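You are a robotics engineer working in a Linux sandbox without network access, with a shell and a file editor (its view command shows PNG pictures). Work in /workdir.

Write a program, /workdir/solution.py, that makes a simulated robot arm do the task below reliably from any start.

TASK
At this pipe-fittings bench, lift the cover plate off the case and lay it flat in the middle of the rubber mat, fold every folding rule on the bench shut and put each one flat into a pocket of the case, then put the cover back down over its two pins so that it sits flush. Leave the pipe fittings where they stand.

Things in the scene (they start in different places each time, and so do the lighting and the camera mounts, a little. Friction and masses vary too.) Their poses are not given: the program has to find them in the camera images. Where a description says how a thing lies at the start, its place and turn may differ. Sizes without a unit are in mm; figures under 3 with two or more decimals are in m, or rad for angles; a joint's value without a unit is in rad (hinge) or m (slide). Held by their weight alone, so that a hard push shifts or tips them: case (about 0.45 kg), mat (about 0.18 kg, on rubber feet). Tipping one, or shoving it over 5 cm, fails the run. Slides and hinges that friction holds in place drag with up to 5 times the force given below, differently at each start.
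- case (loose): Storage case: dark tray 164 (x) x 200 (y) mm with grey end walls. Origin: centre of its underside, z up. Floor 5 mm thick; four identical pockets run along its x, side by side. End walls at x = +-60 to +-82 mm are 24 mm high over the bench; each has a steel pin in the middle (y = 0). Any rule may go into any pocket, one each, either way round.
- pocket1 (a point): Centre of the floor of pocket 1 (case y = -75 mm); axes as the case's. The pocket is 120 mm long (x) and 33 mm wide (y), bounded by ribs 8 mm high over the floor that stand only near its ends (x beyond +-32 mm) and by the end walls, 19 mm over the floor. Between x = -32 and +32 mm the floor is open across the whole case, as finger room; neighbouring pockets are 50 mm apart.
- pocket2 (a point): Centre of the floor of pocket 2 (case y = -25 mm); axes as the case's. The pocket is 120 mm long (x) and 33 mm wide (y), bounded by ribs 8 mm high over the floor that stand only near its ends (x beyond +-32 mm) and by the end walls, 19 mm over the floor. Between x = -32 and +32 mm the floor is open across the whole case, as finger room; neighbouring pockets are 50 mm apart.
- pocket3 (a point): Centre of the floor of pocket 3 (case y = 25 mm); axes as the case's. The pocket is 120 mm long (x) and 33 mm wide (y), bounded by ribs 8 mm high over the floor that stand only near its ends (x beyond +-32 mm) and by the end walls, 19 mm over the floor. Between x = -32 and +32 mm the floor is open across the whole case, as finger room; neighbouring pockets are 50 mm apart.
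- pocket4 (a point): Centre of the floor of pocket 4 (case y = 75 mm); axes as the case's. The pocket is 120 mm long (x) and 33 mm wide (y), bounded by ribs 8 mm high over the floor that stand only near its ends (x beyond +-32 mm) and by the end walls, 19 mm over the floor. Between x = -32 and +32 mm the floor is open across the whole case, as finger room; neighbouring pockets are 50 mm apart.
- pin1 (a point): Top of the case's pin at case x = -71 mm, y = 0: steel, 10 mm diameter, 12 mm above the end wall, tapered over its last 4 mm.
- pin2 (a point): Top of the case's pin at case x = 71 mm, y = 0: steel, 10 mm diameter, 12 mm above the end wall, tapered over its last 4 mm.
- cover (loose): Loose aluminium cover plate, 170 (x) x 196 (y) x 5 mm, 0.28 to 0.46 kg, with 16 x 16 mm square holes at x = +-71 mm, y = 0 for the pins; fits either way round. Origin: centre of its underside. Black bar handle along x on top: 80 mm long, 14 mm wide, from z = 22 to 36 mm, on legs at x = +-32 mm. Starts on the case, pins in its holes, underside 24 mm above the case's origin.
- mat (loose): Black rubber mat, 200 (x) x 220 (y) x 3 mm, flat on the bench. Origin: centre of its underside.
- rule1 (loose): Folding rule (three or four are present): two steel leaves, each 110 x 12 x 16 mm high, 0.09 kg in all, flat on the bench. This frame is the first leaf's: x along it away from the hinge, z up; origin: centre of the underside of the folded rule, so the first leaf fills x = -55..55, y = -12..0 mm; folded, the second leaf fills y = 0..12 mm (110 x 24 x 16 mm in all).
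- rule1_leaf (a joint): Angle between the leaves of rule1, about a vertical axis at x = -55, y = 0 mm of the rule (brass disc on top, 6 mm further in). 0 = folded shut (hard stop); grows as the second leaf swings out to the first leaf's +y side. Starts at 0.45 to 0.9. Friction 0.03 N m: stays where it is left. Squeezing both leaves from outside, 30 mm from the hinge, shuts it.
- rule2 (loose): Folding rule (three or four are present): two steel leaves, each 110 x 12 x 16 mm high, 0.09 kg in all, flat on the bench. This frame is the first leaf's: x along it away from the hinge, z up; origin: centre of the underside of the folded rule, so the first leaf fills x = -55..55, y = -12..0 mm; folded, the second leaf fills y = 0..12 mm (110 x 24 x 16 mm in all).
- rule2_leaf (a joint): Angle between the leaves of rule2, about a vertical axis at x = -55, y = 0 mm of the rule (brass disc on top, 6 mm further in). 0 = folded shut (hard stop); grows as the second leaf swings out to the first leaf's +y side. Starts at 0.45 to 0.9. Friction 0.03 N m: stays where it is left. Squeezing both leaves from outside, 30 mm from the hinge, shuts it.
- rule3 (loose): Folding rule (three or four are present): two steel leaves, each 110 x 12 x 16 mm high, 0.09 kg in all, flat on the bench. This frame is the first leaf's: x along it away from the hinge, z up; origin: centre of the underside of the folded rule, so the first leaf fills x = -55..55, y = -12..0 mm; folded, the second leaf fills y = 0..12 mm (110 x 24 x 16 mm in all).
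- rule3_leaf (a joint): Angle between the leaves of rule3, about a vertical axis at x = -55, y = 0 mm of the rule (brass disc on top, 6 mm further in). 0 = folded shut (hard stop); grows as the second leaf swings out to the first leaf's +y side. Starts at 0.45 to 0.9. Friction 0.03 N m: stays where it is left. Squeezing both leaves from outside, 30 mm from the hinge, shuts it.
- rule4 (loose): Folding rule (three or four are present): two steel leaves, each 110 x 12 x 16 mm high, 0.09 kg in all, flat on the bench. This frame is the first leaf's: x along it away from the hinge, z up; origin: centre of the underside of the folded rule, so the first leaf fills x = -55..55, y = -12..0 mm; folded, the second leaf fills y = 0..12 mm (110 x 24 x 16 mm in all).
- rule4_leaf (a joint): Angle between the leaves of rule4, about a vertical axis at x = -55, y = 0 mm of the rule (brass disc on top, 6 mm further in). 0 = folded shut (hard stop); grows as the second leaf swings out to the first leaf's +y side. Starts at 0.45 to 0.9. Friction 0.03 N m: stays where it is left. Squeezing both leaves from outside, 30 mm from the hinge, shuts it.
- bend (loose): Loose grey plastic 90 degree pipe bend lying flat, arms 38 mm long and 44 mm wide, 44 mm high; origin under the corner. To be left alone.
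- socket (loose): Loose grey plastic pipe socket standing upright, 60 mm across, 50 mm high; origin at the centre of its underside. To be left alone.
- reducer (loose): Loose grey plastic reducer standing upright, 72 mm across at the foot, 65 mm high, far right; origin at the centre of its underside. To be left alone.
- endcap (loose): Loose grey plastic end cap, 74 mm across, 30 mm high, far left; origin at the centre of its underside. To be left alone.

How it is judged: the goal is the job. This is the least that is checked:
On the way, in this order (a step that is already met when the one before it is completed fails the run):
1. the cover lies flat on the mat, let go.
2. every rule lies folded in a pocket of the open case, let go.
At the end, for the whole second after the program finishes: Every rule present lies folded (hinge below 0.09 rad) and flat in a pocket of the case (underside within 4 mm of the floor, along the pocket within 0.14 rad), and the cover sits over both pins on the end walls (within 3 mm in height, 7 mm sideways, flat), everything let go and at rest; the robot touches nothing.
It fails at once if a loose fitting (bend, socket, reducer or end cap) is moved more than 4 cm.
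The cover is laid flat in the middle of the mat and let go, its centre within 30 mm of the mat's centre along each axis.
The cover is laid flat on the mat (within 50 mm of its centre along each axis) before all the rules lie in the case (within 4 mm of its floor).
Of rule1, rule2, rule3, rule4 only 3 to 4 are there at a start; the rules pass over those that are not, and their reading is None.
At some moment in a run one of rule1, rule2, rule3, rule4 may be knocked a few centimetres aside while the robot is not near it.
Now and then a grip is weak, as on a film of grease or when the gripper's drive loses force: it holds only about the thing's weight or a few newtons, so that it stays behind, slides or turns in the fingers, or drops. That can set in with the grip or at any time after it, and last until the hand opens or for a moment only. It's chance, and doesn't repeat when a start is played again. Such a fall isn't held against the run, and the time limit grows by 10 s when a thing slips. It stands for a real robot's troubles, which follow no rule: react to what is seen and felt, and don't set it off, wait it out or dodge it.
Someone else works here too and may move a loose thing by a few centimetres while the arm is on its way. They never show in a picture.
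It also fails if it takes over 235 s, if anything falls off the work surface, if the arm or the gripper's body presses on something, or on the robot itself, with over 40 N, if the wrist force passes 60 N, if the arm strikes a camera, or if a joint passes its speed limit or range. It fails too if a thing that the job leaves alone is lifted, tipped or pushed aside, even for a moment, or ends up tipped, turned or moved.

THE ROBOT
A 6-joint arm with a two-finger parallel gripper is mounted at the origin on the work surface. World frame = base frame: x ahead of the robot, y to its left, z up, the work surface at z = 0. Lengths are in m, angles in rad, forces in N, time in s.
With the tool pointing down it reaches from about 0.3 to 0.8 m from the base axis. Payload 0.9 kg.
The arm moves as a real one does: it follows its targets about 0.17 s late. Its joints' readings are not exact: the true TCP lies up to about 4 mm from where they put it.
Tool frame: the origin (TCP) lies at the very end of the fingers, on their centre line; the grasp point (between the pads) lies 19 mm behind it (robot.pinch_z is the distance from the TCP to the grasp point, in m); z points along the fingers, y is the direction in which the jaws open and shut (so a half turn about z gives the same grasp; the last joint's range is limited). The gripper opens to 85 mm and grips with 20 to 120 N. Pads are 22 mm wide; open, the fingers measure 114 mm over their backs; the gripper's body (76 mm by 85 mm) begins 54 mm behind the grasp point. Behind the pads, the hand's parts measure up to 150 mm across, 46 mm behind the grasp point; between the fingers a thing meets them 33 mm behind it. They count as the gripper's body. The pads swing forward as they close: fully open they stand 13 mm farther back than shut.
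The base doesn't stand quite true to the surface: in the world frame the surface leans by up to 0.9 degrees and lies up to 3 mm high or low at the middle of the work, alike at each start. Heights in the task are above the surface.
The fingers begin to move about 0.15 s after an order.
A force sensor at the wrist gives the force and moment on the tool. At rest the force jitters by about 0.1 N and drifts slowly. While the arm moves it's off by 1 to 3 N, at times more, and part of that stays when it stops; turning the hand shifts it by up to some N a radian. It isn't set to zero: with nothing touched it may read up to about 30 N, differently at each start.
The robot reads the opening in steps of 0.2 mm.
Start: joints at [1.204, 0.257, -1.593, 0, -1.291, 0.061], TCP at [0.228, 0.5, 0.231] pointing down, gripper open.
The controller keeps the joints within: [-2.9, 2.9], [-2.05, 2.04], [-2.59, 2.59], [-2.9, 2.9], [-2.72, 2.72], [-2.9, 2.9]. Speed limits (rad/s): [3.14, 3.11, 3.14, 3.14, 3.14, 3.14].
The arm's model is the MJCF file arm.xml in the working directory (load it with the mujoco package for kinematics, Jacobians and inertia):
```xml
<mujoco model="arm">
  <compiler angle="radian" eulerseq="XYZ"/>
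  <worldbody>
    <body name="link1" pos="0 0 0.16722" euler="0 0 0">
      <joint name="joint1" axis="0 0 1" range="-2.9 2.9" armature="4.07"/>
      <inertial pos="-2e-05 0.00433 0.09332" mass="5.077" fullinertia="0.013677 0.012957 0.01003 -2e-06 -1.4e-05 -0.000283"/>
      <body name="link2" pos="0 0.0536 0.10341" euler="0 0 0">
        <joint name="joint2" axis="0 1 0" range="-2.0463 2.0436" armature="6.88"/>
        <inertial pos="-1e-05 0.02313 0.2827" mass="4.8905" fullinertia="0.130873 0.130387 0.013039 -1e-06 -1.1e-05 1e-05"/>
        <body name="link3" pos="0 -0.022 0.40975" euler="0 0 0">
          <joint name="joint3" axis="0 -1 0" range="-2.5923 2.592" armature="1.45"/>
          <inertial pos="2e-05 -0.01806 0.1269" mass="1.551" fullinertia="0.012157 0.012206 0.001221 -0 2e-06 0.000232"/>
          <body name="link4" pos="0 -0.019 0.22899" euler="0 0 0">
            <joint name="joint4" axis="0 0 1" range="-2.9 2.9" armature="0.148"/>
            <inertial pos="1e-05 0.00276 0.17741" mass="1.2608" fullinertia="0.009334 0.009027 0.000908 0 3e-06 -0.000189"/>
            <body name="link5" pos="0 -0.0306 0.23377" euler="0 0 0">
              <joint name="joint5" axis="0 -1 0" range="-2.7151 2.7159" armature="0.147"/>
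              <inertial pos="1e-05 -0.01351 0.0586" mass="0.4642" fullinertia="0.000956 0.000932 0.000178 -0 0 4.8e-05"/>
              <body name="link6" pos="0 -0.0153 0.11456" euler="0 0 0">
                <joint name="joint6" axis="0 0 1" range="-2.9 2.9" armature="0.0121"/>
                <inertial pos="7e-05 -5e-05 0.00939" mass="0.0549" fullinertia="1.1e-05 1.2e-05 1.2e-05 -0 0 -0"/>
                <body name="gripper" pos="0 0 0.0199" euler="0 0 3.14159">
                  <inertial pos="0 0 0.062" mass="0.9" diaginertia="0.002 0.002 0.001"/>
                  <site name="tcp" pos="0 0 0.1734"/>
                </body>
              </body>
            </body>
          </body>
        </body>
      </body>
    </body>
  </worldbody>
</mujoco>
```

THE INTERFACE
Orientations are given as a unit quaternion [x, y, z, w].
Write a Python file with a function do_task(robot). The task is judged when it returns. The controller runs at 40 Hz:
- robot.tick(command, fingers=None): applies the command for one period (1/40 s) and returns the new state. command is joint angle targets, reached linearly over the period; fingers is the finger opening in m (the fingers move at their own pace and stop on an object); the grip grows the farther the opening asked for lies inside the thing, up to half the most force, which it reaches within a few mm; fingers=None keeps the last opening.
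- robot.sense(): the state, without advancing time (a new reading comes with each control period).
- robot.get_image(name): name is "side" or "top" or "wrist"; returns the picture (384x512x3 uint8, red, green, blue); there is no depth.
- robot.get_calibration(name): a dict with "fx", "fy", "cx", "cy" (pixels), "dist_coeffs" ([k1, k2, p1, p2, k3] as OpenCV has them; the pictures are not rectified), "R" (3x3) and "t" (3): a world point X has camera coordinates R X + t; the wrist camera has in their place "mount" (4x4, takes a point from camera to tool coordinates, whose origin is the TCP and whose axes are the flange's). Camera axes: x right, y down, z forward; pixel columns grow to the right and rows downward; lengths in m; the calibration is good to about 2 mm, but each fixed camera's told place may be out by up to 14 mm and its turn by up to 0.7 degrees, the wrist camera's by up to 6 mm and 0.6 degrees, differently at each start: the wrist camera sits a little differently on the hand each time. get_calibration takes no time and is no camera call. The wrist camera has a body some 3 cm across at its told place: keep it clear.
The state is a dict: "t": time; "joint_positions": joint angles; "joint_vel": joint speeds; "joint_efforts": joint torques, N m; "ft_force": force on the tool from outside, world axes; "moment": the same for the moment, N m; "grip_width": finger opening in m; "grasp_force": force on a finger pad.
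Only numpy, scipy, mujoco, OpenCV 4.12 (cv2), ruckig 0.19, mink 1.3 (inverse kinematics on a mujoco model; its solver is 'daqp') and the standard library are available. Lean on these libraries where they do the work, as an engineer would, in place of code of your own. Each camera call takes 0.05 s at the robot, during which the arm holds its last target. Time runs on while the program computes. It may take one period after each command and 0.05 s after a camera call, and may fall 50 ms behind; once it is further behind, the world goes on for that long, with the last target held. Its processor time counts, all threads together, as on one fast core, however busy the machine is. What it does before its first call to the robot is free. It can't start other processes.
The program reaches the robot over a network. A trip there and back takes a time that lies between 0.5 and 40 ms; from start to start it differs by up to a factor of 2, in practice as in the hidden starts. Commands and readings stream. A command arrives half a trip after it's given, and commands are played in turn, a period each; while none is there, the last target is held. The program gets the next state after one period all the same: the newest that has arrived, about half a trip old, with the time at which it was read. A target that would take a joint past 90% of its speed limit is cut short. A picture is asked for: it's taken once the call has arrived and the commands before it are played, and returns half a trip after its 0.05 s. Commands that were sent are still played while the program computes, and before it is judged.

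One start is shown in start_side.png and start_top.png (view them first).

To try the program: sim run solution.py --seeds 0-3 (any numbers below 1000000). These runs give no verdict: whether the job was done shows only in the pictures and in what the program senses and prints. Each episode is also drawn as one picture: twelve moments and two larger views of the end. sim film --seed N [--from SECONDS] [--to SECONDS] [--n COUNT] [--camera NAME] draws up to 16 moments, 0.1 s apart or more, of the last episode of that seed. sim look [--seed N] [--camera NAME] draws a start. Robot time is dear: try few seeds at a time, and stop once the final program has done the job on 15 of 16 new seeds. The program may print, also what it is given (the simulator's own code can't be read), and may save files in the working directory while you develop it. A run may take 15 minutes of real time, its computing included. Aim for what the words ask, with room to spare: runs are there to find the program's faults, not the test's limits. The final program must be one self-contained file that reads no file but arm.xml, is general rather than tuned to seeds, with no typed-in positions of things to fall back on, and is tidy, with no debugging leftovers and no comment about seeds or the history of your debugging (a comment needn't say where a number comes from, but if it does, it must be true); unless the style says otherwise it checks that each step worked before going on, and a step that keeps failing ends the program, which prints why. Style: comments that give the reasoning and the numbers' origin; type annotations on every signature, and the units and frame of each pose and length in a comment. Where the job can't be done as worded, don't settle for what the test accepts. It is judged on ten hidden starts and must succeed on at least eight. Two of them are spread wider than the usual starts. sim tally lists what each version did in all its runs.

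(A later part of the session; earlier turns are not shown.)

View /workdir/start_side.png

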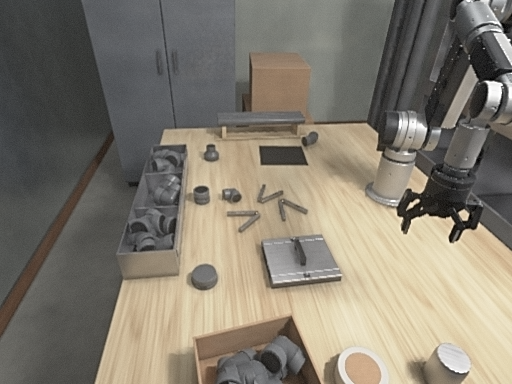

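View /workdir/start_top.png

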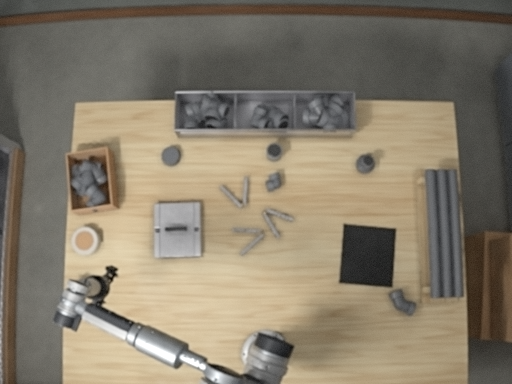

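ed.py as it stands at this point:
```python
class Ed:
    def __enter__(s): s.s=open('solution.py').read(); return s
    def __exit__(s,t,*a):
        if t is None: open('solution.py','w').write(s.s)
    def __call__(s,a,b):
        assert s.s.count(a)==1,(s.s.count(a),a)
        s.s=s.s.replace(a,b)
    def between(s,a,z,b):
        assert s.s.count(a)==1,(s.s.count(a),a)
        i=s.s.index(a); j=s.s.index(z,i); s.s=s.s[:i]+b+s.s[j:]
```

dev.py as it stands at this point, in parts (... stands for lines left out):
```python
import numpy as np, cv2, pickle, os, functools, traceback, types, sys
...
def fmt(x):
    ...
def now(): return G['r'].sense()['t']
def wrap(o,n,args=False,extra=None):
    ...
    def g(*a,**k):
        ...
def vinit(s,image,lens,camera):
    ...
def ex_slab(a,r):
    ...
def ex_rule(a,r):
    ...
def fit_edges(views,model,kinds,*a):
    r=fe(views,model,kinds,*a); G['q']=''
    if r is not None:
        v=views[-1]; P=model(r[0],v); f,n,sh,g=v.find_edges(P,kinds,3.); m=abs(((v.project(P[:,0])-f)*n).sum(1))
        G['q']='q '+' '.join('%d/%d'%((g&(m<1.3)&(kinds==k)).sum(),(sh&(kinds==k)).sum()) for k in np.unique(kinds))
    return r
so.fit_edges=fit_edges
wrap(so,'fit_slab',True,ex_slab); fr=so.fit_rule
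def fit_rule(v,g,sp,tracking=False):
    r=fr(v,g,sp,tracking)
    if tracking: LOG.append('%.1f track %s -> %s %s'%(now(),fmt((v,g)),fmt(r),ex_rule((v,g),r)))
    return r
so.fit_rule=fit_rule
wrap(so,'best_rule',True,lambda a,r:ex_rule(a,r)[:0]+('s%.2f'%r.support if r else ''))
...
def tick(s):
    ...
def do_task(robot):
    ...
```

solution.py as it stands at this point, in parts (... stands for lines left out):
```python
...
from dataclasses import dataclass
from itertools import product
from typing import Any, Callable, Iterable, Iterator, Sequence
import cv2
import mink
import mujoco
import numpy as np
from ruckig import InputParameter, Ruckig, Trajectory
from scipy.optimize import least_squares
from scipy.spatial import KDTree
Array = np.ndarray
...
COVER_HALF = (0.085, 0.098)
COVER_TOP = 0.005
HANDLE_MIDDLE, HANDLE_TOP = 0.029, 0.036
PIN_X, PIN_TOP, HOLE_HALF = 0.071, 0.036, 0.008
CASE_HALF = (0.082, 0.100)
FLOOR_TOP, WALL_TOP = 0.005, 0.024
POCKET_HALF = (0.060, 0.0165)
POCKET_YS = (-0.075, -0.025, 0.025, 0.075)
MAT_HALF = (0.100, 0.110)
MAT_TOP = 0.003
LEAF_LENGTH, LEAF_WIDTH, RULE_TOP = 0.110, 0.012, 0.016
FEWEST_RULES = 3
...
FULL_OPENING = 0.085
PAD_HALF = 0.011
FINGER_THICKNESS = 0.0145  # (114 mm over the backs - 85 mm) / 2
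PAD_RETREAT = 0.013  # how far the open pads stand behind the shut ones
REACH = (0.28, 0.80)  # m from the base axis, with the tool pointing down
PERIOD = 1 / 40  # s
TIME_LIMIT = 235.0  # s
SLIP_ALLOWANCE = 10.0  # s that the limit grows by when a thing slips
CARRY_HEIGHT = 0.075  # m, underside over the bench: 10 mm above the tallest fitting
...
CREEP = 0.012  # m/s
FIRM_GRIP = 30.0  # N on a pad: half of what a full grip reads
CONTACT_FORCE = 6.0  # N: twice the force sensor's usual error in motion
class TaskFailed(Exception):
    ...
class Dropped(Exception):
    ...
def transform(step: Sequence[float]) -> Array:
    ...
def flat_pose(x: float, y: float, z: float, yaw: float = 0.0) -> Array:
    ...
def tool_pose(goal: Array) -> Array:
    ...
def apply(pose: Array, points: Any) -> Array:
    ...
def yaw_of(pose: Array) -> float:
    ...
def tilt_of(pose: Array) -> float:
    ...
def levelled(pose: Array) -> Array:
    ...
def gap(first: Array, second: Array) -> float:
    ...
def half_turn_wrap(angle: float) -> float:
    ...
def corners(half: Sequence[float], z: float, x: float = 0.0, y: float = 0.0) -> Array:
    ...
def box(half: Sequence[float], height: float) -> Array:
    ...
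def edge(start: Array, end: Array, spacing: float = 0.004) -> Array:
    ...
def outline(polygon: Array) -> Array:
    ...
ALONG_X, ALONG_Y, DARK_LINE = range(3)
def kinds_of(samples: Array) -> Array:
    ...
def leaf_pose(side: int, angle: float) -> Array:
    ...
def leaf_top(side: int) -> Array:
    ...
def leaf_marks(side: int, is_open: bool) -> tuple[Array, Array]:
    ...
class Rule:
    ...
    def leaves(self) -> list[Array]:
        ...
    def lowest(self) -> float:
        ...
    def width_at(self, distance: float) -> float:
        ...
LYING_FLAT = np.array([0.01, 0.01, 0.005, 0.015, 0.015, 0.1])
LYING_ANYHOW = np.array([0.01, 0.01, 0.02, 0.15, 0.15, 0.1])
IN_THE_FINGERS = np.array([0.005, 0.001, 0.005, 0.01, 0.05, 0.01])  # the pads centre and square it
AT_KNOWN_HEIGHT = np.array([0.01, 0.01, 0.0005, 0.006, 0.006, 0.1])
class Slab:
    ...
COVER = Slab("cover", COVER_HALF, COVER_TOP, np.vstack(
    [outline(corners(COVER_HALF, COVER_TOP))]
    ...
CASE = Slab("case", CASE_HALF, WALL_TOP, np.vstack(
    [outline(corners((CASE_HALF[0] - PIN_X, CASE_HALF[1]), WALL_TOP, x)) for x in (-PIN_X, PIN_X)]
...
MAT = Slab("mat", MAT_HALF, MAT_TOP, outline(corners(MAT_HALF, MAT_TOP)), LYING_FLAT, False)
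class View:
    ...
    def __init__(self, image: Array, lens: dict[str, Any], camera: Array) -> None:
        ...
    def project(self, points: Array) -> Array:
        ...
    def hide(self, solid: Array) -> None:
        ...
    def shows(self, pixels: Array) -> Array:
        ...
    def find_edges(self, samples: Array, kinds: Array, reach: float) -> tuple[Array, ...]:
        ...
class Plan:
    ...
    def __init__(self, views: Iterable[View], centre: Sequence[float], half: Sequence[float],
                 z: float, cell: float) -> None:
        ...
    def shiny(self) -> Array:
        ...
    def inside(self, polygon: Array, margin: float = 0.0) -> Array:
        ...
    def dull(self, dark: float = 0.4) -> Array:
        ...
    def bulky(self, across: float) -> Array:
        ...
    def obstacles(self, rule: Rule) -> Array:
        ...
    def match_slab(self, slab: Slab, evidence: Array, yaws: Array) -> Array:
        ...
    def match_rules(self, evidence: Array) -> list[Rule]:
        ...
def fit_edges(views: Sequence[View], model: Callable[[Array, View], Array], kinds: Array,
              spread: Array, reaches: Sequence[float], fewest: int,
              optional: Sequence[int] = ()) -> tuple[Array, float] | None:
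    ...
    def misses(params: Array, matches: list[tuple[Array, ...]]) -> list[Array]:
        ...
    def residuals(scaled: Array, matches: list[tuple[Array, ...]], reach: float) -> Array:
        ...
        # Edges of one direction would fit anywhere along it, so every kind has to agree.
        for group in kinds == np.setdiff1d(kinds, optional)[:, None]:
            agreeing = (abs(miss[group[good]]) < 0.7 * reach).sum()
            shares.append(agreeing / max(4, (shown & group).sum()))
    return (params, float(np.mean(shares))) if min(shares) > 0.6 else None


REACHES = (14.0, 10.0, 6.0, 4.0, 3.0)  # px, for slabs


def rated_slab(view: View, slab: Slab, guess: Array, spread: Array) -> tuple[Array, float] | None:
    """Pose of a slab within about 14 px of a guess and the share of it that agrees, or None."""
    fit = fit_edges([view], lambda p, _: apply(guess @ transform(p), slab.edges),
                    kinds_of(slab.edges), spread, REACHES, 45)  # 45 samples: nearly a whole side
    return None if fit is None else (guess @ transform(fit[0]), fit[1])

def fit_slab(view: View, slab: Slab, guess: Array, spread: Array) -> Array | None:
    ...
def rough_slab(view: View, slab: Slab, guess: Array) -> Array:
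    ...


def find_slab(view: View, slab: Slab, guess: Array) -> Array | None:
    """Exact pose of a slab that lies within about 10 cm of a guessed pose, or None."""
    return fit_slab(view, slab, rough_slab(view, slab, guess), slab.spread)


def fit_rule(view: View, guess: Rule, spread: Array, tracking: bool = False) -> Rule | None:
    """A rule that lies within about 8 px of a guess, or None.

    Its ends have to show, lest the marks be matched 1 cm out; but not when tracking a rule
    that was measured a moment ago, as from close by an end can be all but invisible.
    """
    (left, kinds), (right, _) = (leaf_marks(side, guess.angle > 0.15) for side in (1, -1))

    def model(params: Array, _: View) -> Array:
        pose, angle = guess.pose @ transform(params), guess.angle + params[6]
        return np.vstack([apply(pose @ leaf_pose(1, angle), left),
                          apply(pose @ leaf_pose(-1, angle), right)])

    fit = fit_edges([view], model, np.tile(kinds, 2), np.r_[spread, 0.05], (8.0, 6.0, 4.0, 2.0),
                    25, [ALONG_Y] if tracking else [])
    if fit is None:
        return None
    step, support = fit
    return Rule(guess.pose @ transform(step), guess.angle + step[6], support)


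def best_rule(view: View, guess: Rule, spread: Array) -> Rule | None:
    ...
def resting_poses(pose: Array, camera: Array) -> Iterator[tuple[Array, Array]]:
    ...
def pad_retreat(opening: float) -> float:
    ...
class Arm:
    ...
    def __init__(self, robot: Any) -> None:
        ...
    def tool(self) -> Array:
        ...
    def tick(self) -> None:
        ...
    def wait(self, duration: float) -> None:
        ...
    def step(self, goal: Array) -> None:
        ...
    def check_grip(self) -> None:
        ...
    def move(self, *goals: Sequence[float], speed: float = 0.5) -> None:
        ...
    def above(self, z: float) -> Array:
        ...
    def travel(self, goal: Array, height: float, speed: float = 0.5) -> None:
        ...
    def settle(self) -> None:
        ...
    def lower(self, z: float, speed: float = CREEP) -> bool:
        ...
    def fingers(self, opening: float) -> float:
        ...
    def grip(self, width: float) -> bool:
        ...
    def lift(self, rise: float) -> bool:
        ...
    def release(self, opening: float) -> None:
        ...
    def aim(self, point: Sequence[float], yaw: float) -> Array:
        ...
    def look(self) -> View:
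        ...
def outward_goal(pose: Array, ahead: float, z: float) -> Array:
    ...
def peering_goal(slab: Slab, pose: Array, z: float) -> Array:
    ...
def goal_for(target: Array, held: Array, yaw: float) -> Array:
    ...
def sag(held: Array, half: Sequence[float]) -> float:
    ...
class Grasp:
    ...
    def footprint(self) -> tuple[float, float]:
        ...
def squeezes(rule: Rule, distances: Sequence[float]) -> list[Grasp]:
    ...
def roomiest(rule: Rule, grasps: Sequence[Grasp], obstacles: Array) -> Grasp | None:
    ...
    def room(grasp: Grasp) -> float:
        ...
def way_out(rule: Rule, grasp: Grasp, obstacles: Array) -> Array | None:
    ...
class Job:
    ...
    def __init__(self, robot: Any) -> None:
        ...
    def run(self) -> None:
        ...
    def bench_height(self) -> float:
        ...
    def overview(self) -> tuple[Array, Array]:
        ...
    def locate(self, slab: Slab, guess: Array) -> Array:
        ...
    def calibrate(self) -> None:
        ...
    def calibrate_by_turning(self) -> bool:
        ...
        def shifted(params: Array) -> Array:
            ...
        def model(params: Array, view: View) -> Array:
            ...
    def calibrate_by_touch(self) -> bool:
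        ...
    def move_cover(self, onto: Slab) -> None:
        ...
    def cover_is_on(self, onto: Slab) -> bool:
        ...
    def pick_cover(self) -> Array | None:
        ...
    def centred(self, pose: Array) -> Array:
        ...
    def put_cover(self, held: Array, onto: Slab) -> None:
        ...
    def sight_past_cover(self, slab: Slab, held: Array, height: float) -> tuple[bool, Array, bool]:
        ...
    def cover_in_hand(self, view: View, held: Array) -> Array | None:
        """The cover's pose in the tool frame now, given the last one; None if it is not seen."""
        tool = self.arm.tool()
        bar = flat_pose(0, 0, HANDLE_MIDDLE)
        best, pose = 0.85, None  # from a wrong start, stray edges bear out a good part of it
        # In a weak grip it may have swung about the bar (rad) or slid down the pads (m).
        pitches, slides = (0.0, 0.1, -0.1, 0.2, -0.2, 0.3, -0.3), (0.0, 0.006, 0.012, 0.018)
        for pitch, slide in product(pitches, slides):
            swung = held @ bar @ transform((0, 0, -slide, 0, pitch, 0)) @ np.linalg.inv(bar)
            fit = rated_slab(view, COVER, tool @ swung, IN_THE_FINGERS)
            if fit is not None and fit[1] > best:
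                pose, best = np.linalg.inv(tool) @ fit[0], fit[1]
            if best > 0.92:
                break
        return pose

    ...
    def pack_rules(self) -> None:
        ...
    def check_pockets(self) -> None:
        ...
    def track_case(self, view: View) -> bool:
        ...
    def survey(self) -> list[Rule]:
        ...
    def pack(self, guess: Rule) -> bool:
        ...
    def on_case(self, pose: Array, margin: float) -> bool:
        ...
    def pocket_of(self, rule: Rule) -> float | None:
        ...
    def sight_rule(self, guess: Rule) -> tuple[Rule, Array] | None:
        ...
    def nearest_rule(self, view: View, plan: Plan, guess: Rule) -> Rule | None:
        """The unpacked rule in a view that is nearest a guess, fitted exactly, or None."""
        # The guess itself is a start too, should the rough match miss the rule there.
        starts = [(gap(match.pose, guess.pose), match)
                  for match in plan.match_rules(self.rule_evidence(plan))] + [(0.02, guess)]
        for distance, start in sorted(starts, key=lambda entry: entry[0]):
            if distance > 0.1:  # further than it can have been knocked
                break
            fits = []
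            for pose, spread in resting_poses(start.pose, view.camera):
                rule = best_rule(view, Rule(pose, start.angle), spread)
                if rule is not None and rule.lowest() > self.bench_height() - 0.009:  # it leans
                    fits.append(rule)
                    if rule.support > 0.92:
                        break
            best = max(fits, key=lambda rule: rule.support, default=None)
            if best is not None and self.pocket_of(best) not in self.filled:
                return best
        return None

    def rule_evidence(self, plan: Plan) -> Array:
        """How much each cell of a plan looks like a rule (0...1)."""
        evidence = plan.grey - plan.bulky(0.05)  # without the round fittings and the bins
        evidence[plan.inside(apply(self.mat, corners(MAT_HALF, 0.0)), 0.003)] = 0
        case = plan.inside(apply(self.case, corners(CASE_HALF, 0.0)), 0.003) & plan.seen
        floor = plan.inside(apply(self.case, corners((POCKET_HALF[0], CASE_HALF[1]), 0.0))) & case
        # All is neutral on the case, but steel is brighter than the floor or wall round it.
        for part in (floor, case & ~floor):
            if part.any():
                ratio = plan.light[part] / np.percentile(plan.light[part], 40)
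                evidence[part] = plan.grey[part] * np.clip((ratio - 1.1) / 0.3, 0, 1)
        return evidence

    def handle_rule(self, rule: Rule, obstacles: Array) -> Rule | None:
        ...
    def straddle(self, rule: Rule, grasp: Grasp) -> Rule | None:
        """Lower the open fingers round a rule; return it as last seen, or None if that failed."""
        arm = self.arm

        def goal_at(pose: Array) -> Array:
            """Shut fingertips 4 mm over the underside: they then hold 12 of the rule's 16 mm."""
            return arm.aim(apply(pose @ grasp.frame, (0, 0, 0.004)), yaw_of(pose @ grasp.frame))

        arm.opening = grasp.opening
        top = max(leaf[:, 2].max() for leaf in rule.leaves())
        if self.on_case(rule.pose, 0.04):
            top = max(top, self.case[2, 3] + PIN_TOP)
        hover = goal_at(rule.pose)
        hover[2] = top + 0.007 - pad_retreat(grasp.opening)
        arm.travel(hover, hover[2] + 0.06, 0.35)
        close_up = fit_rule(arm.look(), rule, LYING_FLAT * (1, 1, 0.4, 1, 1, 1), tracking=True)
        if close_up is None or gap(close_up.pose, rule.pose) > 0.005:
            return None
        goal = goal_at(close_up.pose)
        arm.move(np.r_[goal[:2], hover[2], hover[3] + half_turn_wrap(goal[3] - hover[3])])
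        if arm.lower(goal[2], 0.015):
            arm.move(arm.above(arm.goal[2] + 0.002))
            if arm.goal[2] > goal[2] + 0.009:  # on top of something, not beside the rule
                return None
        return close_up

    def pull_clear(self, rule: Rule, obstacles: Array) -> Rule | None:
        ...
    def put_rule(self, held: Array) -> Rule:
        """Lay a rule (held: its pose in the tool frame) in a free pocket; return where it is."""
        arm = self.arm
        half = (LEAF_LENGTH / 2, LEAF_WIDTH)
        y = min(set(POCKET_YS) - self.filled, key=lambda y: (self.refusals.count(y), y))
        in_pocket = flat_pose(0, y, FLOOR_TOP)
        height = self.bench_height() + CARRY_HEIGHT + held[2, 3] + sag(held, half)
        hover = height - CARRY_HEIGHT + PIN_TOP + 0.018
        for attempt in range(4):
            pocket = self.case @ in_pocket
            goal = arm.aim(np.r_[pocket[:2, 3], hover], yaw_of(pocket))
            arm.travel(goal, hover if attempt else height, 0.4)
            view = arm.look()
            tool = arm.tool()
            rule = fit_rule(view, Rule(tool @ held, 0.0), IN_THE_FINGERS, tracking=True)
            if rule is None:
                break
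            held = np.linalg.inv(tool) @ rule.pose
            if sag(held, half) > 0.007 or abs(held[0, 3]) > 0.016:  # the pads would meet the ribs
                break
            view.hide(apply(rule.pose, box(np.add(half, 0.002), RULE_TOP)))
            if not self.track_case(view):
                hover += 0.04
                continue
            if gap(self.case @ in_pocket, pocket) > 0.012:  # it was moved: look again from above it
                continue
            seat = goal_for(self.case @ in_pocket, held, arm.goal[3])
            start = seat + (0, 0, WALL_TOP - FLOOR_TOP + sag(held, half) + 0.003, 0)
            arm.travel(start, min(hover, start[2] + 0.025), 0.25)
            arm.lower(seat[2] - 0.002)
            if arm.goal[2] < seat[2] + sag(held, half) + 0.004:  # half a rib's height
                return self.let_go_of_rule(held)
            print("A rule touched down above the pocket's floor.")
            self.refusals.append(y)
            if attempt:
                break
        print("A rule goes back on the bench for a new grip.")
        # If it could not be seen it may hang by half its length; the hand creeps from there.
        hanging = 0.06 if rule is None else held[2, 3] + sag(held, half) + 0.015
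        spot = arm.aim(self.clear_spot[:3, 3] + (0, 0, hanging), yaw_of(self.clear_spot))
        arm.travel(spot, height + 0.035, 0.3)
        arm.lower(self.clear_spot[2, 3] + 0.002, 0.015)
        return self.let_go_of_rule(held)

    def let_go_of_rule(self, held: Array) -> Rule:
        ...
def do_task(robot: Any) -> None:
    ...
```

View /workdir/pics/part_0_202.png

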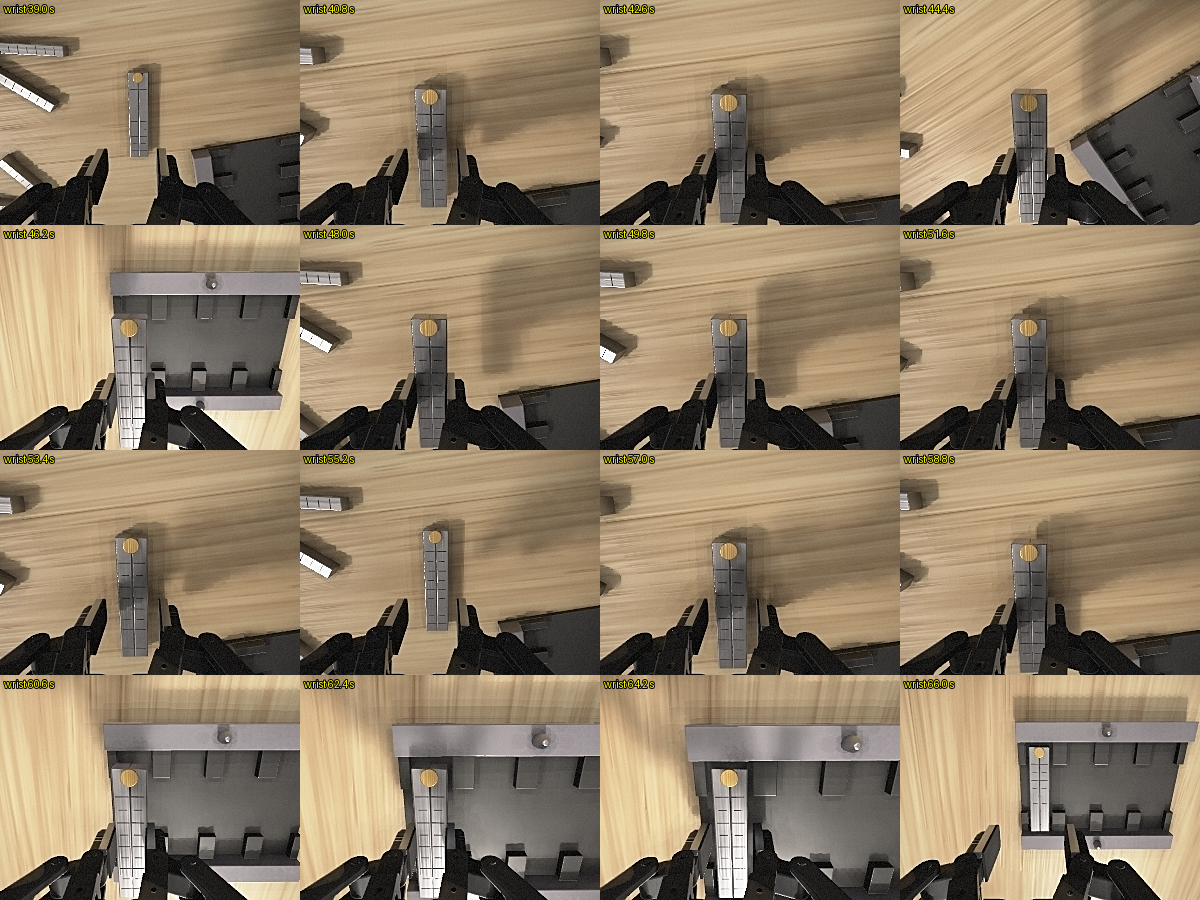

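```bash
cd /workdir && python - <<'E'
import re,glob,os
out=[];miss=0
for f in glob.glob('d/*.log'):
    for l in open(f):
        m=re.match(r'[\d.]+ track \(v\d+, R\(\[\S+ \S+ (\S+)',l)
        if m and float(m[1])>35:
            q=re.findall(r'(\d+)/(\d+)',l)
            if not q: miss+=1; print(f,l[:150]); continue
            out.append((round(int(q[0][0])/max(4,int(q[0][1])),2),round(int(q[2][0])/max(4,int(q[2][1])),2),int(q[0][1])))
print(len(out),miss); print(sorted(out)[:14]); print(sorted(out,key=lambda o:o[1])[:6])
E
```

```text
52 0
[(0.64, 1.0, 22), (0.68, 1.0, 22), (0.68, 1.0, 22), (0.71, 1.0, 21), (0.75, 1.0, 20), (0.76, 1.0, 21), (0.8, 1.0, 20), (0.81, 1.0, 21), (0.81, 1.0, 21), (0.84, 1.0, 19), (0.84, 1.0, 19), (0.86, 1.0, 21), (0.86, 1.0, 21), (0.87, 1.0, 23)]
[(1.0, 0.96, 20), (1.0, 0.96, 18), (1.0, 1.0, 18), (1.0, 1.0, 18), (0.95, 1.0, 20), (0.8, 1.0, 20)]
```

```bash
cd /workdir && cat > e.py <<'E'
from ed import Ed
with Ed() as rep:
    rep('''def fit_rule(view: View, guess: Rule, spread: Array, tracking: bool = False) -> Rule | None:
    """A rule that lies within about 8 px of a guess, or None.

    Its ends have to show, lest the marks be matched 1 cm out; but not when tracking a rule
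    that was measured a moment ago, as from close by an end can be all but invisible.
    """''','''def fit_rule(view: View, guess: Rule, spread: Array, optional: Sequence[int] = ()) -> Rule | None:
    """A rule that lies within about 8 px of a guess, or None.

    Its sides, ends and marks all have to show, lest the marks be matched 1 cm out. For a rule
    that was measured a moment ago, a kind that can be all but invisible may be optional.
    """''')
    rep("25, [ALONG_Y] if tracking else [])","25, optional)")
    rep("LYING_FLAT * (1, 1, 0.4, 1, 1, 1), tracking=True)","LYING_FLAT * (1, 1, 0.4, 1, 1, 1), [ALONG_Y])")
    rep('''            rule = fit_rule(view, Rule(tool @ held, 0.0), IN_THE_FINGERS, tracking=True)
''','''            # Its end or its sides may have the tone of the case behind; either will do.
            rule = (fit_rule(view, Rule(tool @ held, 0.0), IN_THE_FINGERS, [ALONG_Y])
                    or fit_rule(view, Rule(tool @ held, 0.0), IN_THE_FINGERS, [ALONG_X]))
''')
E
python e.py; sed -i 's/tracking=False/tracking=()/' dev.py; awk 'length>100{print FNR": "length}' solution.py; grep -n tracking solution.py; sim run solution.py --seeds 300-307
```

```text
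seed 300: ran (116.85 s, 4.43 s of it while the program computed)
  peaks (forces smoothed over 0.04 s; joint_speed as a share of its limit): {'wrist_N': 22.1, 'joint_speed': 0.73}; upsets: ['mat was moved 15 mm at 16.0 s']
  printed:
    Done: 3 rules are packed and the cover is back on.
seed 301: ran (84.98 s, 19.08 s of it while the program computed)
  peaks (forces smoothed over 0.04 s; joint_speed as a share of its limit): {'wrist_N': 18.07, 'joint_speed': 0.52}; upsets: ['mat was moved 23 mm at 16.0 s']
  printed:
    Stopped: a rule keeps failing to go into a pocket.
seed 302: ran (142.2 s, 6.54 s of it while the program computed)
  peaks (forces smoothed over 0.04 s; joint_speed as a share of its limit): {'wrist_N': 25.15, 'joint_speed': 0.52}; upsets: ['mat was moved 35 mm at 15.5 s']
  printed:
    Done: 4 rules are packed and the cover is back on.
seed 303: ran (128.79 s, 5.44 s of it while the program computed)
  peaks (forces smoothed over 0.04 s; joint_speed as a share of its limit): {'wrist_N': 24.9, 'joint_speed': 0.68}; upsets: ['rule4 knocked at 46.2 s']
  printed:
    Done: 4 rules are packed and the cover is back on.
seed 304: ran (126.42 s, 5.22 s of it while the program computed)
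  peaks (forces smoothed over 0.04 s; joint_speed as a share of its limit): {'wrist_N': 26.23, 'joint_speed': 0.64}
  printed:
    Done: 4 rules are packed and the cover is back on.
seed 305: ran (115.9 s, 4.68 s of it while the program computed)
  peaks (forces smoothed over 0.04 s; joint_speed as a share of its limit): {'wrist_N': 23.02, 'joint_speed': 0.53}; upsets: ['mat was moved 32 mm at 14.7 s', 'rule1 knocked at 15.5 s']
  printed:
    Done: 3 rules are packed and the cover is back on.
seed 306: ran (131.69 s, 5.47 s of it while the program computed)
  peaks (forces smoothed over 0.04 s; joint_speed as a share of its limit): {'wrist_N': 29.41, 'joint_speed': 0.57}; upsets: ['mat was moved 31 mm at 15.2 s']
  printed:
    Done: 4 rules are packed and the cover is back on.
seed 307: ran (127.56 s, 4.48 s of it while the program computed)
  peaks (forces smoothed over 0.04 s; joint_speed as a share of its limit): {'wrist_N': 25.6, 'joint_speed': 0.58}
  printed:
    The grip is weak.
    The cover touched down too early.
    Done: 3 rules are packed and the cover is back on.
seed 300 drawn, picture: /workdir/pics/film_55_300.png
seed 301 drawn, picture: /workdir/pics/film_55_301.png
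seed 302 drawn, picture: /workdir/pics/film_55_302.png
seed 303 drawn, picture: /workdir/pics/film_55_303.png
seed 304 drawn, picture: /workdir/pics/film_55_304.png
seed 305 drawn, picture: /workdir/pics/film_55_305.png
seed 306 drawn, picture: /workdir/pics/film_55_306.png
seed 307 drawn, picture: /workdir/pics/film_55_307.png
8 run
```

```bash
cd /workdir && sim run dev.py --seeds 301; k=$(ls -t d/*.log | head -1); grep -v "best_rule.*None" $k | cut -c1-260 | sed -n '14,$p'
```

View /workdir/pics/film_55_301.png

View /workdir/pics/film_55_307.png

```text
seed 301: ran (85.42 s, 19.62 s of it while the program computed)
  peaks (forces smoothed over 0.04 s; joint_speed as a share of its limit): {'wrist_N': 17.38, 'joint_speed': 0.52}; upsets: ['mat was moved 23 mm at 16.1 s']
  printed:
    Stopped: a rule keeps failing to go into a pocket.
    key 377.9353
seed 301 drawn, picture: /workdir/pics/film_56_301.png
1 run
18.4 sight_past_cover  -> (True, [0.0 0.7 12.0 y0.1 t0.012,0.006], True) 
21.4 lower (, 0.0163) -> True goal [ 581.2 -380.5   21.2] err [ 0.2  0.1 -0.2]
21.8 fingers (, 0.0450) -> 0.0449 gf 0
23.3 fit_slab (v7, cover, [579.7 -381.3 9.0 y-100.2 t-0.000,0.000], ~) -> [580.8 -381.8 8.9 y-100.4 t0.010,0.007] q 122/122 137/137
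23.6 fit_slab (v8, mat, [579.5 -381.4 5.2 y79.8 t0.000,0.000], ~) -> [579.8 -380.8 4.3 y79.8 t-0.010,-0.008] q 83/83 102/102
23.6 cover_is_on  -> True 
31.0 survey  -> (R([626.2 119.5 2.1 y-157.5 t0.000,0.000] a0.89), R([546.6 -95.3 2.1 y-102.0 t0.000,0.000] a0.84), R([524.7 25.7 2.1 y-61.5 t0.000,0.000] a0.79)) 
32.9 best_rule (v14, R([624.3 119.1 2.1 y-160.5 t0.000,0.000] a0.89), ~) -> R([624.4 118.7 2.5 y-159.3 t-0.002,0.004] a0.89) s0.99
32.9 roomiest  -> G(30,0 open 79) 
34.2 track (v15, R([624.4 118.7 2.5 y-159.3 t-0.002,0.004] a0.89)) -> R([624.3 119.2 2.3 y-159.4 t-0.005,0.004] a0.89) q 62/65 17/18 24/24
35.2 lower (, 0.0064, 0.0150) -> False goal [647.7 128.    6.4] err [-0.  -0.1  0.1]
35.2 straddle  -> R([624.3 119.2 2.3 y-159.4 t-0.005,0.004] a0.89) 
35.9 fingers (, 0.0225) -> 0.0230 gf 26
36.3 fingers (, 0.0380) -> 0.0380 gf 0
37.9 best_rule (v16, R([630.6 119.6 2.3 y-159.0 t0.000,0.000] a0.00), ~) -> R([631.9 120.6 2.9 y-159.2 t-0.004,0.002] a0.00) s0.99
37.9 roomiest  -> G(55,0 open 38) 
39.2 track (v17, R([631.9 120.6 2.9 y-159.2 t-0.004,0.002] a0.00)) -> R([631.5 120.9 2.1 y-158.9 t-0.001,0.008] a0.01) q 49/50 17/18 32/32
40.9 lower (, 0.0061, 0.0150) -> False goal [631.5 120.9   6.1] err [-0.  -0.3  0.1]
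40.9 straddle  -> R([631.5 120.9 2.1 y-158.9 t-0.001,0.008] a0.01) 
41.3 fingers (, 0.0000) -> 0.0213 gf 61
44.6 track (v18, R([600.5 383.6 56.4 y-80.0 t-0.001,0.000] a0.00)) -> R([600.8 383.8 56.2 y-80.5 t0.002,0.001] a-0.03) q 19/21 18/18 28/28
44.7 fit_slab (v18, case, [525.4 369.6 -0.2 y100.0 t0.000,0.000], ~) -> [526.5 370.9 -0.3 y100.1 t-0.001,0.001] q 14/14 66/67
47.7 lower (, 0.0072) -> True goal [600.1 384.   10.1] err [0.2 0.  0. ]
48.1 fingers (, 0.0320) -> 0.0321 gf 0
48.9 let_go_of_rule (, [-0.0 0.3 4.6 y-179.5 t-0.002,-0.001]) -> R([600.6 384.1 5.5 y-79.9 t0.000,0.000] a0.00) 
50.1 fit_slab (v19, case, [525.5 369.9 -0.3 y100.1 t0.000,0.000], ~) -> [526.4 370.6 0.3 y100.0 t-0.004,-0.001] q 28/28 123/142
50.7 best_rule (v19, R([602.2 383.1 10.5 y-73.5 t0.000,0.000] a0.16), ~) -> R([604.5 383.1 3.4 y-75.9 t0.043,0.020] a0.13) s0.66
51.0 best_rule (v19, R([602.1 384.9 15.5 y-73.5 t-0.149,0.000] a0.16), ~) -> R([604.5 383.4 3.9 y-76.0 t0.035,0.017] a0.12) s0.66
51.6 roomiest  -> G(55,0 open 46) 
52.9 track (v20, R([604.5 383.1 3.4 y-75.9 t0.043,0.020] a0.13)) -> None 
52.9 straddle  -> None 
54.0 fit_slab (v21, case, [525.4 369.6 0.3 y100.0 t0.000,0.000], ~) -> [526.5 370.5 0.4 y99.8 t-0.002,-0.001] q 28/28 133/144
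54.4 best_rule (v21, R([605.4 381.6 3.4 y-76.5 t0.000,0.000] a0.16), ~) -> R([604.4 384.1 5.4 y-76.1 t0.010,0.004] a0.13) s0.67
55.1 best_rule (v21, R([605.0 385.0 13.4 y-76.5 t-0.149,0.000] a0.16), ~) -> R([604.8 382.9 2.9 y-75.8 t0.042,0.021] a0.13) s0.68
55.8 roomiest  -> G(55,0 open 47) 
57.0 track (v22, R([604.8 382.9 2.9 y-75.8 t0.042,0.021] a0.13)) -> None 
57.0 straddle  -> None 
58.1 fit_slab (v23, case, [525.5 369.5 0.4 y99.8 t0.000,0.000], ~) -> [526.4 370.5 0.5 y99.8 t-0.002,-0.001] q 28/28 132/144
58.8 best_rule (v23, R([605.4 383.1 7.9 y-76.5 t0.000,0.000] a0.16), ~) -> R([604.7 382.7 2.4 y-75.8 t0.046,0.019] a0.13) s0.63
59.2 best_rule (v23, R([605.2 384.8 12.9 y-76.5 t-0.149,0.000] a0.16), ~) -> R([604.7 383.0 3.0 y-75.8 t0.039,0.020] a0.13) s0.67
59.5 best_rule (v23, R([605.2 384.8 12.9 y-76.5 t0.149,0.000] a0.16), ~) -> R([604.7 382.5 1.9 y-75.7 t0.052,0.018] a0.13) s0.63
59.8 roomiest  -> G(55,0 open 47) 
61.0 track (v24, R([604.7 383.0 3.0 y-75.8 t0.039,0.020] a0.13)) -> None 
61.0 straddle  -> None 
62.2 fit_slab (v25, case, [525.4 369.5 0.5 y99.8 t0.000,0.000], ~) -> [526.4 370.5 0.5 y99.8 t-0.001,-0.001] q 28/28 135/145
68.8 fit_slab (v26, case, [525.4 369.5 0.5 y99.8 t0.000,0.000], ~) -> [527.1 370.3 0.3 y100.0 t-0.001,-0.006] q 41/42 185/186
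69.2 best_rule (v26, R([605.5 381.5 3.0 y-76.5 t0.000,0.000] a0.16), ~) -> R([604.5 383.9 5.0 y-76.0 t0.007,0.001] a0.13) s0.67
69.8 best_rule (v26, R([605.2 384.4 13.0 y-76.5 t-0.149,0.000] a0.16), ~) -> R([604.6 383.2 3.4 y-75.8 t0.030,0.007] a0.13) s0.67
70.5 roomiest  -> G(55,0 open 47) 
71.8 track (v27, R([604.5 383.9 5.0 y-76.0 t0.007,0.001] a0.13)) -> None 
71.8 straddle  -> None 
73.0 fit_slab (v28, case, [526.1 369.3 0.3 y100.0 t0.000,0.000], ~) -> [526.4 370.4 0.3 y99.8 t-0.002,-0.001] q 26/28 133/146
73.7 best_rule (v28, R([603.9 384.8 10.0 y-73.5 t0.000,0.000] a0.16), ~) -> R([604.7 382.7 2.5 y-75.8 t0.048,0.022] a0.13) s0.67
74.0 best_rule (v28, R([603.8 386.5 15.0 y-73.5 t-0.149,0.000] a0.16), ~) -> R([604.7 383.1 3.3 y-75.8 t0.037,0.017] a0.13) s0.68
74.7 roomiest  -> G(55,0 open 47) 
75.9 track (v29, R([604.7 383.1 3.3 y-75.8 t0.037,0.017] a0.13)) -> None 
75.9 straddle  -> None 
77.1 fit_slab (v30, case, [525.4 369.4 0.3 y99.8 t0.000,0.000], ~) -> [526.4 370.5 0.4 y99.8 t-0.002,-0.001] q 28/28 132/145
77.8 best_rule (v30, R([605.4 383.3 8.3 y-76.5 t0.000,0.000] a0.16), ~) -> R([604.8 382.6 2.3 y-75.7 t0.049,0.019] a0.13) s0.62
78.1 best_rule (v30, R([605.2 385.0 13.3 y-76.5 t-0.149,0.000] a0.16), ~) -> R([604.8 383.0 3.0 y-75.7 t0.041,0.021] a0.13) s0.68
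78.5 best_rule (v30, R([605.2 385.0 13.3 y-76.5 t0.149,0.000] a0.16), ~) -> R([604.8 382.4 1.7 y-75.6 t0.056,0.018] a0.13) s0.62
78.8 roomiest  -> G(55,0 open 47) 
80.0 track (v31, R([604.8 383.0 3.0 y-75.7 t0.041,0.021] a0.13)) -> None 
80.0 straddle  -> None 
81.2 fit_slab (v32, case, [525.4 369.5 0.4 y99.8 t0.000,0.000], ~) -> [526.4 370.5 0.4 y99.8 t-0.002,-0.001] q 28/28 137/144
81.9 best_rule (v32, R([605.5 383.2 8.0 y-76.5 t0.000,0.000] a0.16), ~) -> R([604.8 382.5 2.0 y-75.6 t0.051,0.018] a0.13) s0.62
82.2 best_rule (v32, R([605.3 384.9 13.0 y-76.5 t-0.149,0.000] a0.16), ~) -> R([604.8 383.0 3.0 y-75.7 t0.039,0.019] a0.14) s0.68
82.5 best_rule (v32, R([605.3 384.9 13.0 y-76.5 t0.149,0.000] a0.16), ~) -> R([604.9 382.4 1.7 y-75.6 t0.056,0.017] a0.14) s0.62
82.9 roomiest  -> G(55,0 open 47) 
84.1 track (v33, R([604.8 383.0 3.0 y-75.7 t0.039,0.019] a0.14)) -> None 
84.1 straddle  -> None 
84.1 pack !! TaskFailed('a rule keeps failing to go into a pocket')
```

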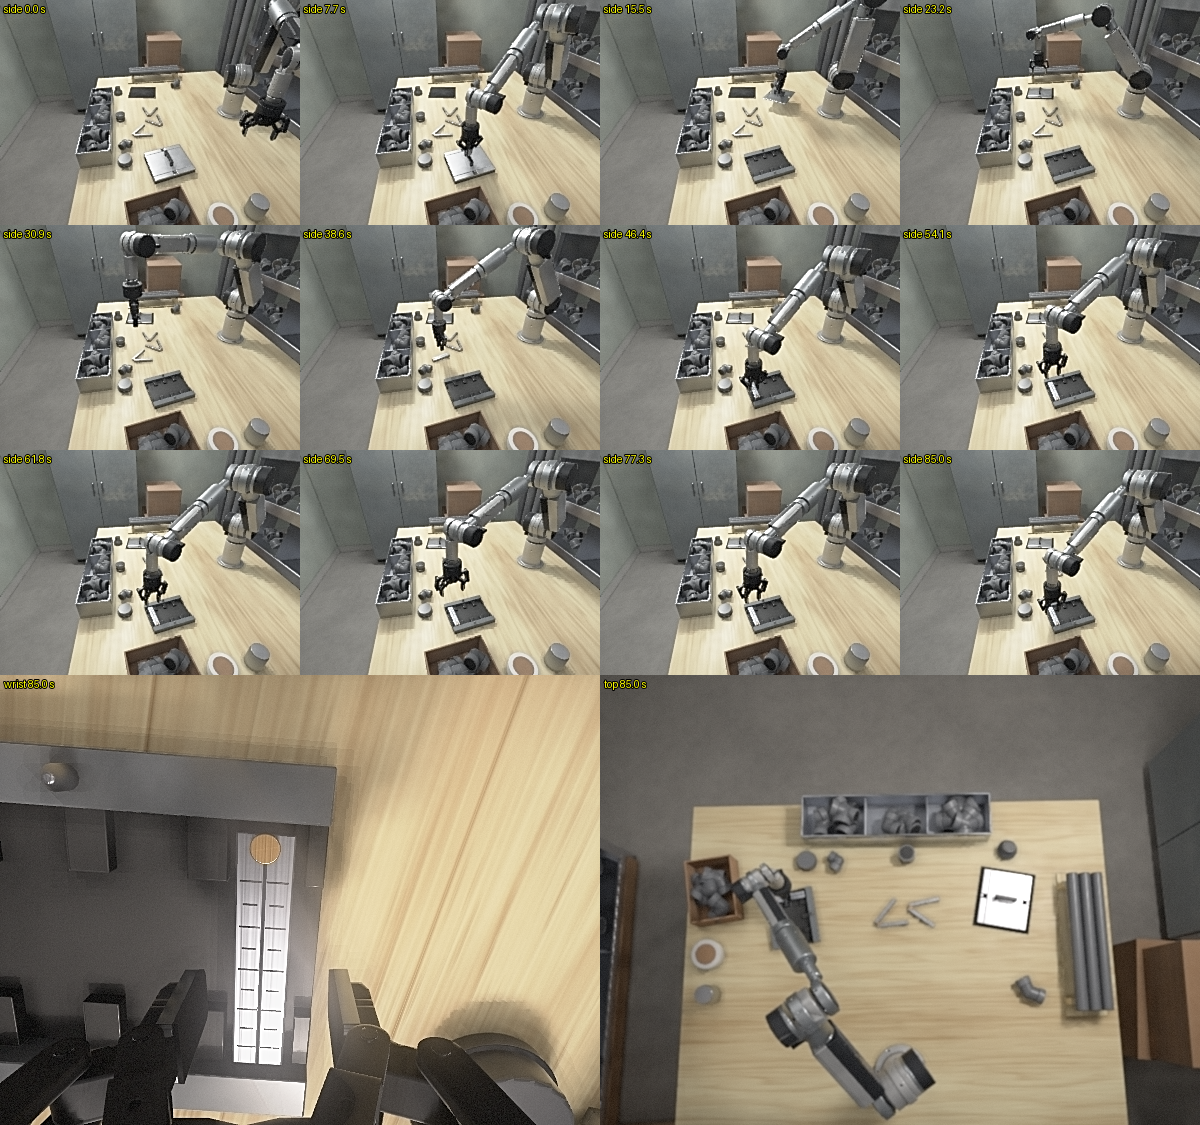

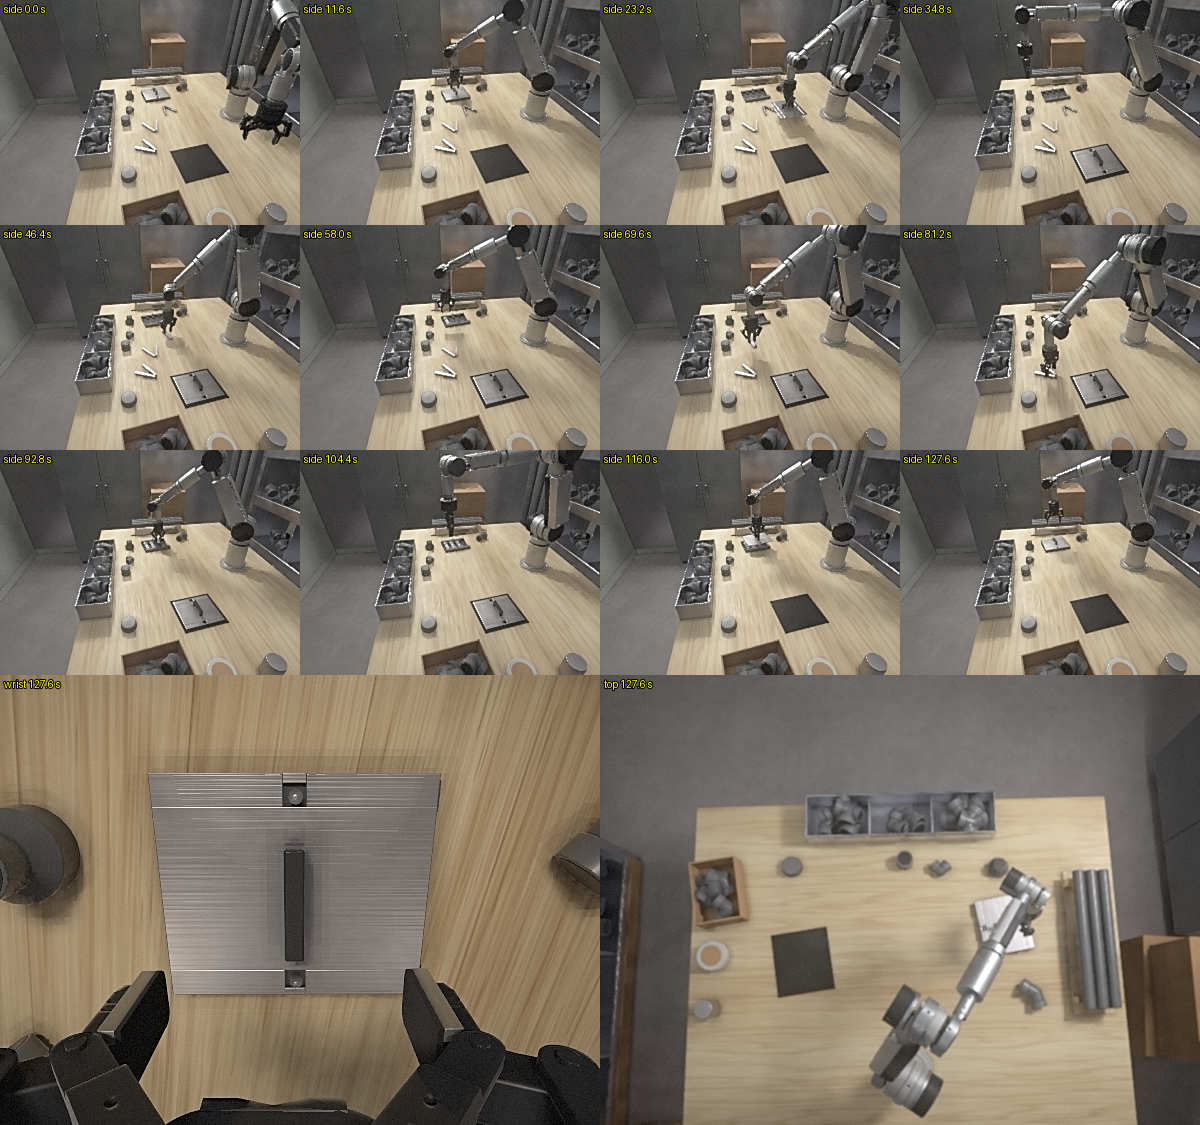

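```bash
cd /workdir && cat > e.py <<'E'
from ed import Ed
with Ed() as rep:
    rep.between('''        # The guess itself is a start too''','''    def rule_evidence''','''        starts = [(gap(match.pose, guess.pose), match)
                  for match in plan.match_rules(self.rule_evidence(plan))]
        # Glare can mislead the rough match, so the guess and a pocket under it are starts too.
        pockets = [Rule(self.case @ flat_pose(0, y, FLOOR_TOP), 0.0) for y in POCKET_YS]
        starts += [(0.02, rule) for rule in (guess, *pockets) if gap(rule.pose, guess.pose) < 0.02]
        best = None
        for distance, start in sorted(starts, key=lambda entry: entry[0]):
            if distance > 0.1:  # further than it can have been knocked
                break
            if best is not None and gap(start.pose, best.pose) > 0.025:  # another rule
                continue
            fit = self.resting_rule(view, start)
            if fit is not None and self.pocket_of(fit) not in self.filled:
                best = fit if best is None or fit.support > best.support else best
                if best.support > GOOD_FIT:
                    break
        return best

    def resting_rule(self, view: View, start: Rule) -> Rule | None:
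        """The best fit from a start, over the ways in which a rule can come to rest, or None."""
        fits = []
        for pose, spread in resting_poses(start.pose, view.camera):
            rule = best_rule(view, Rule(pose, start.angle), spread)
            if rule is not None and rule.lowest() > self.bench_height() - 0.009:  # the bench leans
                fits.append(rule)
                if rule.support > GOOD_FIT:
                    break
        return max(fits, key=lambda rule: rule.support, default=None)

''')
    rep("if best > 0.92:","if best > GOOD_FIT:")
    rep('''REACHES = (14.0, 10.0, 6.0, 4.0, 3.0)  # px, for slabs
''','''REACHES = (14.0, 10.0, 6.0, 4.0, 3.0)  # px, for slabs
GOOD_FIT = 0.92  # share that agrees; below it, other starts are tried for a better fit
''')
E
python e.py; cat > t8.py <<'E'
import pickle,time
from solution import *
V,T=pickle.load(open('d/377.9353.pkl','rb'))
j=Job.__new__(Job); j.case=flat_pose(.5264,.3706,.0003,np.radians(100)); j.mat=flat_pose(.58,-.381,.004,1.39); j.filled=set()
for i,g in ((19,Rule(flat_pose(.6006,.3841,.0055,np.radians(-79.9)),0.)),(21,Rule(flat_pose(.6045,.3831,.0034,np.radians(-75.9)),.13)),(25,Rule(flat_pose(.6045,.3831,.0034,np.radians(-75.9)),.13))):
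    r=V[i]; v=View(r['image'],r['lens'],r['camera']); v.usable=r['usable'].copy(); t=time.time()
    p=Plan([v],g.pose[:2,3],(.17,.17),g.pose[2,3]+RULE_TOP,.002); f=j.nearest_rule(v,p,g); print(i,f.support,f.angle,j.pocket_of(f),time.time()-t)
E
python t8.py; sim film --seed 307 --from 115 --to 127 --n 16 --camera wrist
cat d/*.log | grep -o "best_rule.* s[01]\.[0-9]*" | grep -o "s[01]\.[0-9]*$" | sort | uniq -c | tr '\n' ' '
```

```text
19 1.0 -0.00652949315515075 -0.075 1.7235558032989502
21 1.0 -0.006195546508915666 -0.075 3.0811047554016113
25 1.0 -0.006137326960486273 -0.075 3.1325740814208984
picture: /workdir/pics/part_1_307.png
      4 s0.62       2 s0.63       2 s0.66       5 s0.67       4 s0.68       2 s0.72       1 s0.74       1 s0.90       1 s0.91       1 s0.94       4 s0.95       4 s0.96       2 s0.97       6 s0.98      24 s0.99     149 s1.00
```

View /workdir/pics/part_1_307.png

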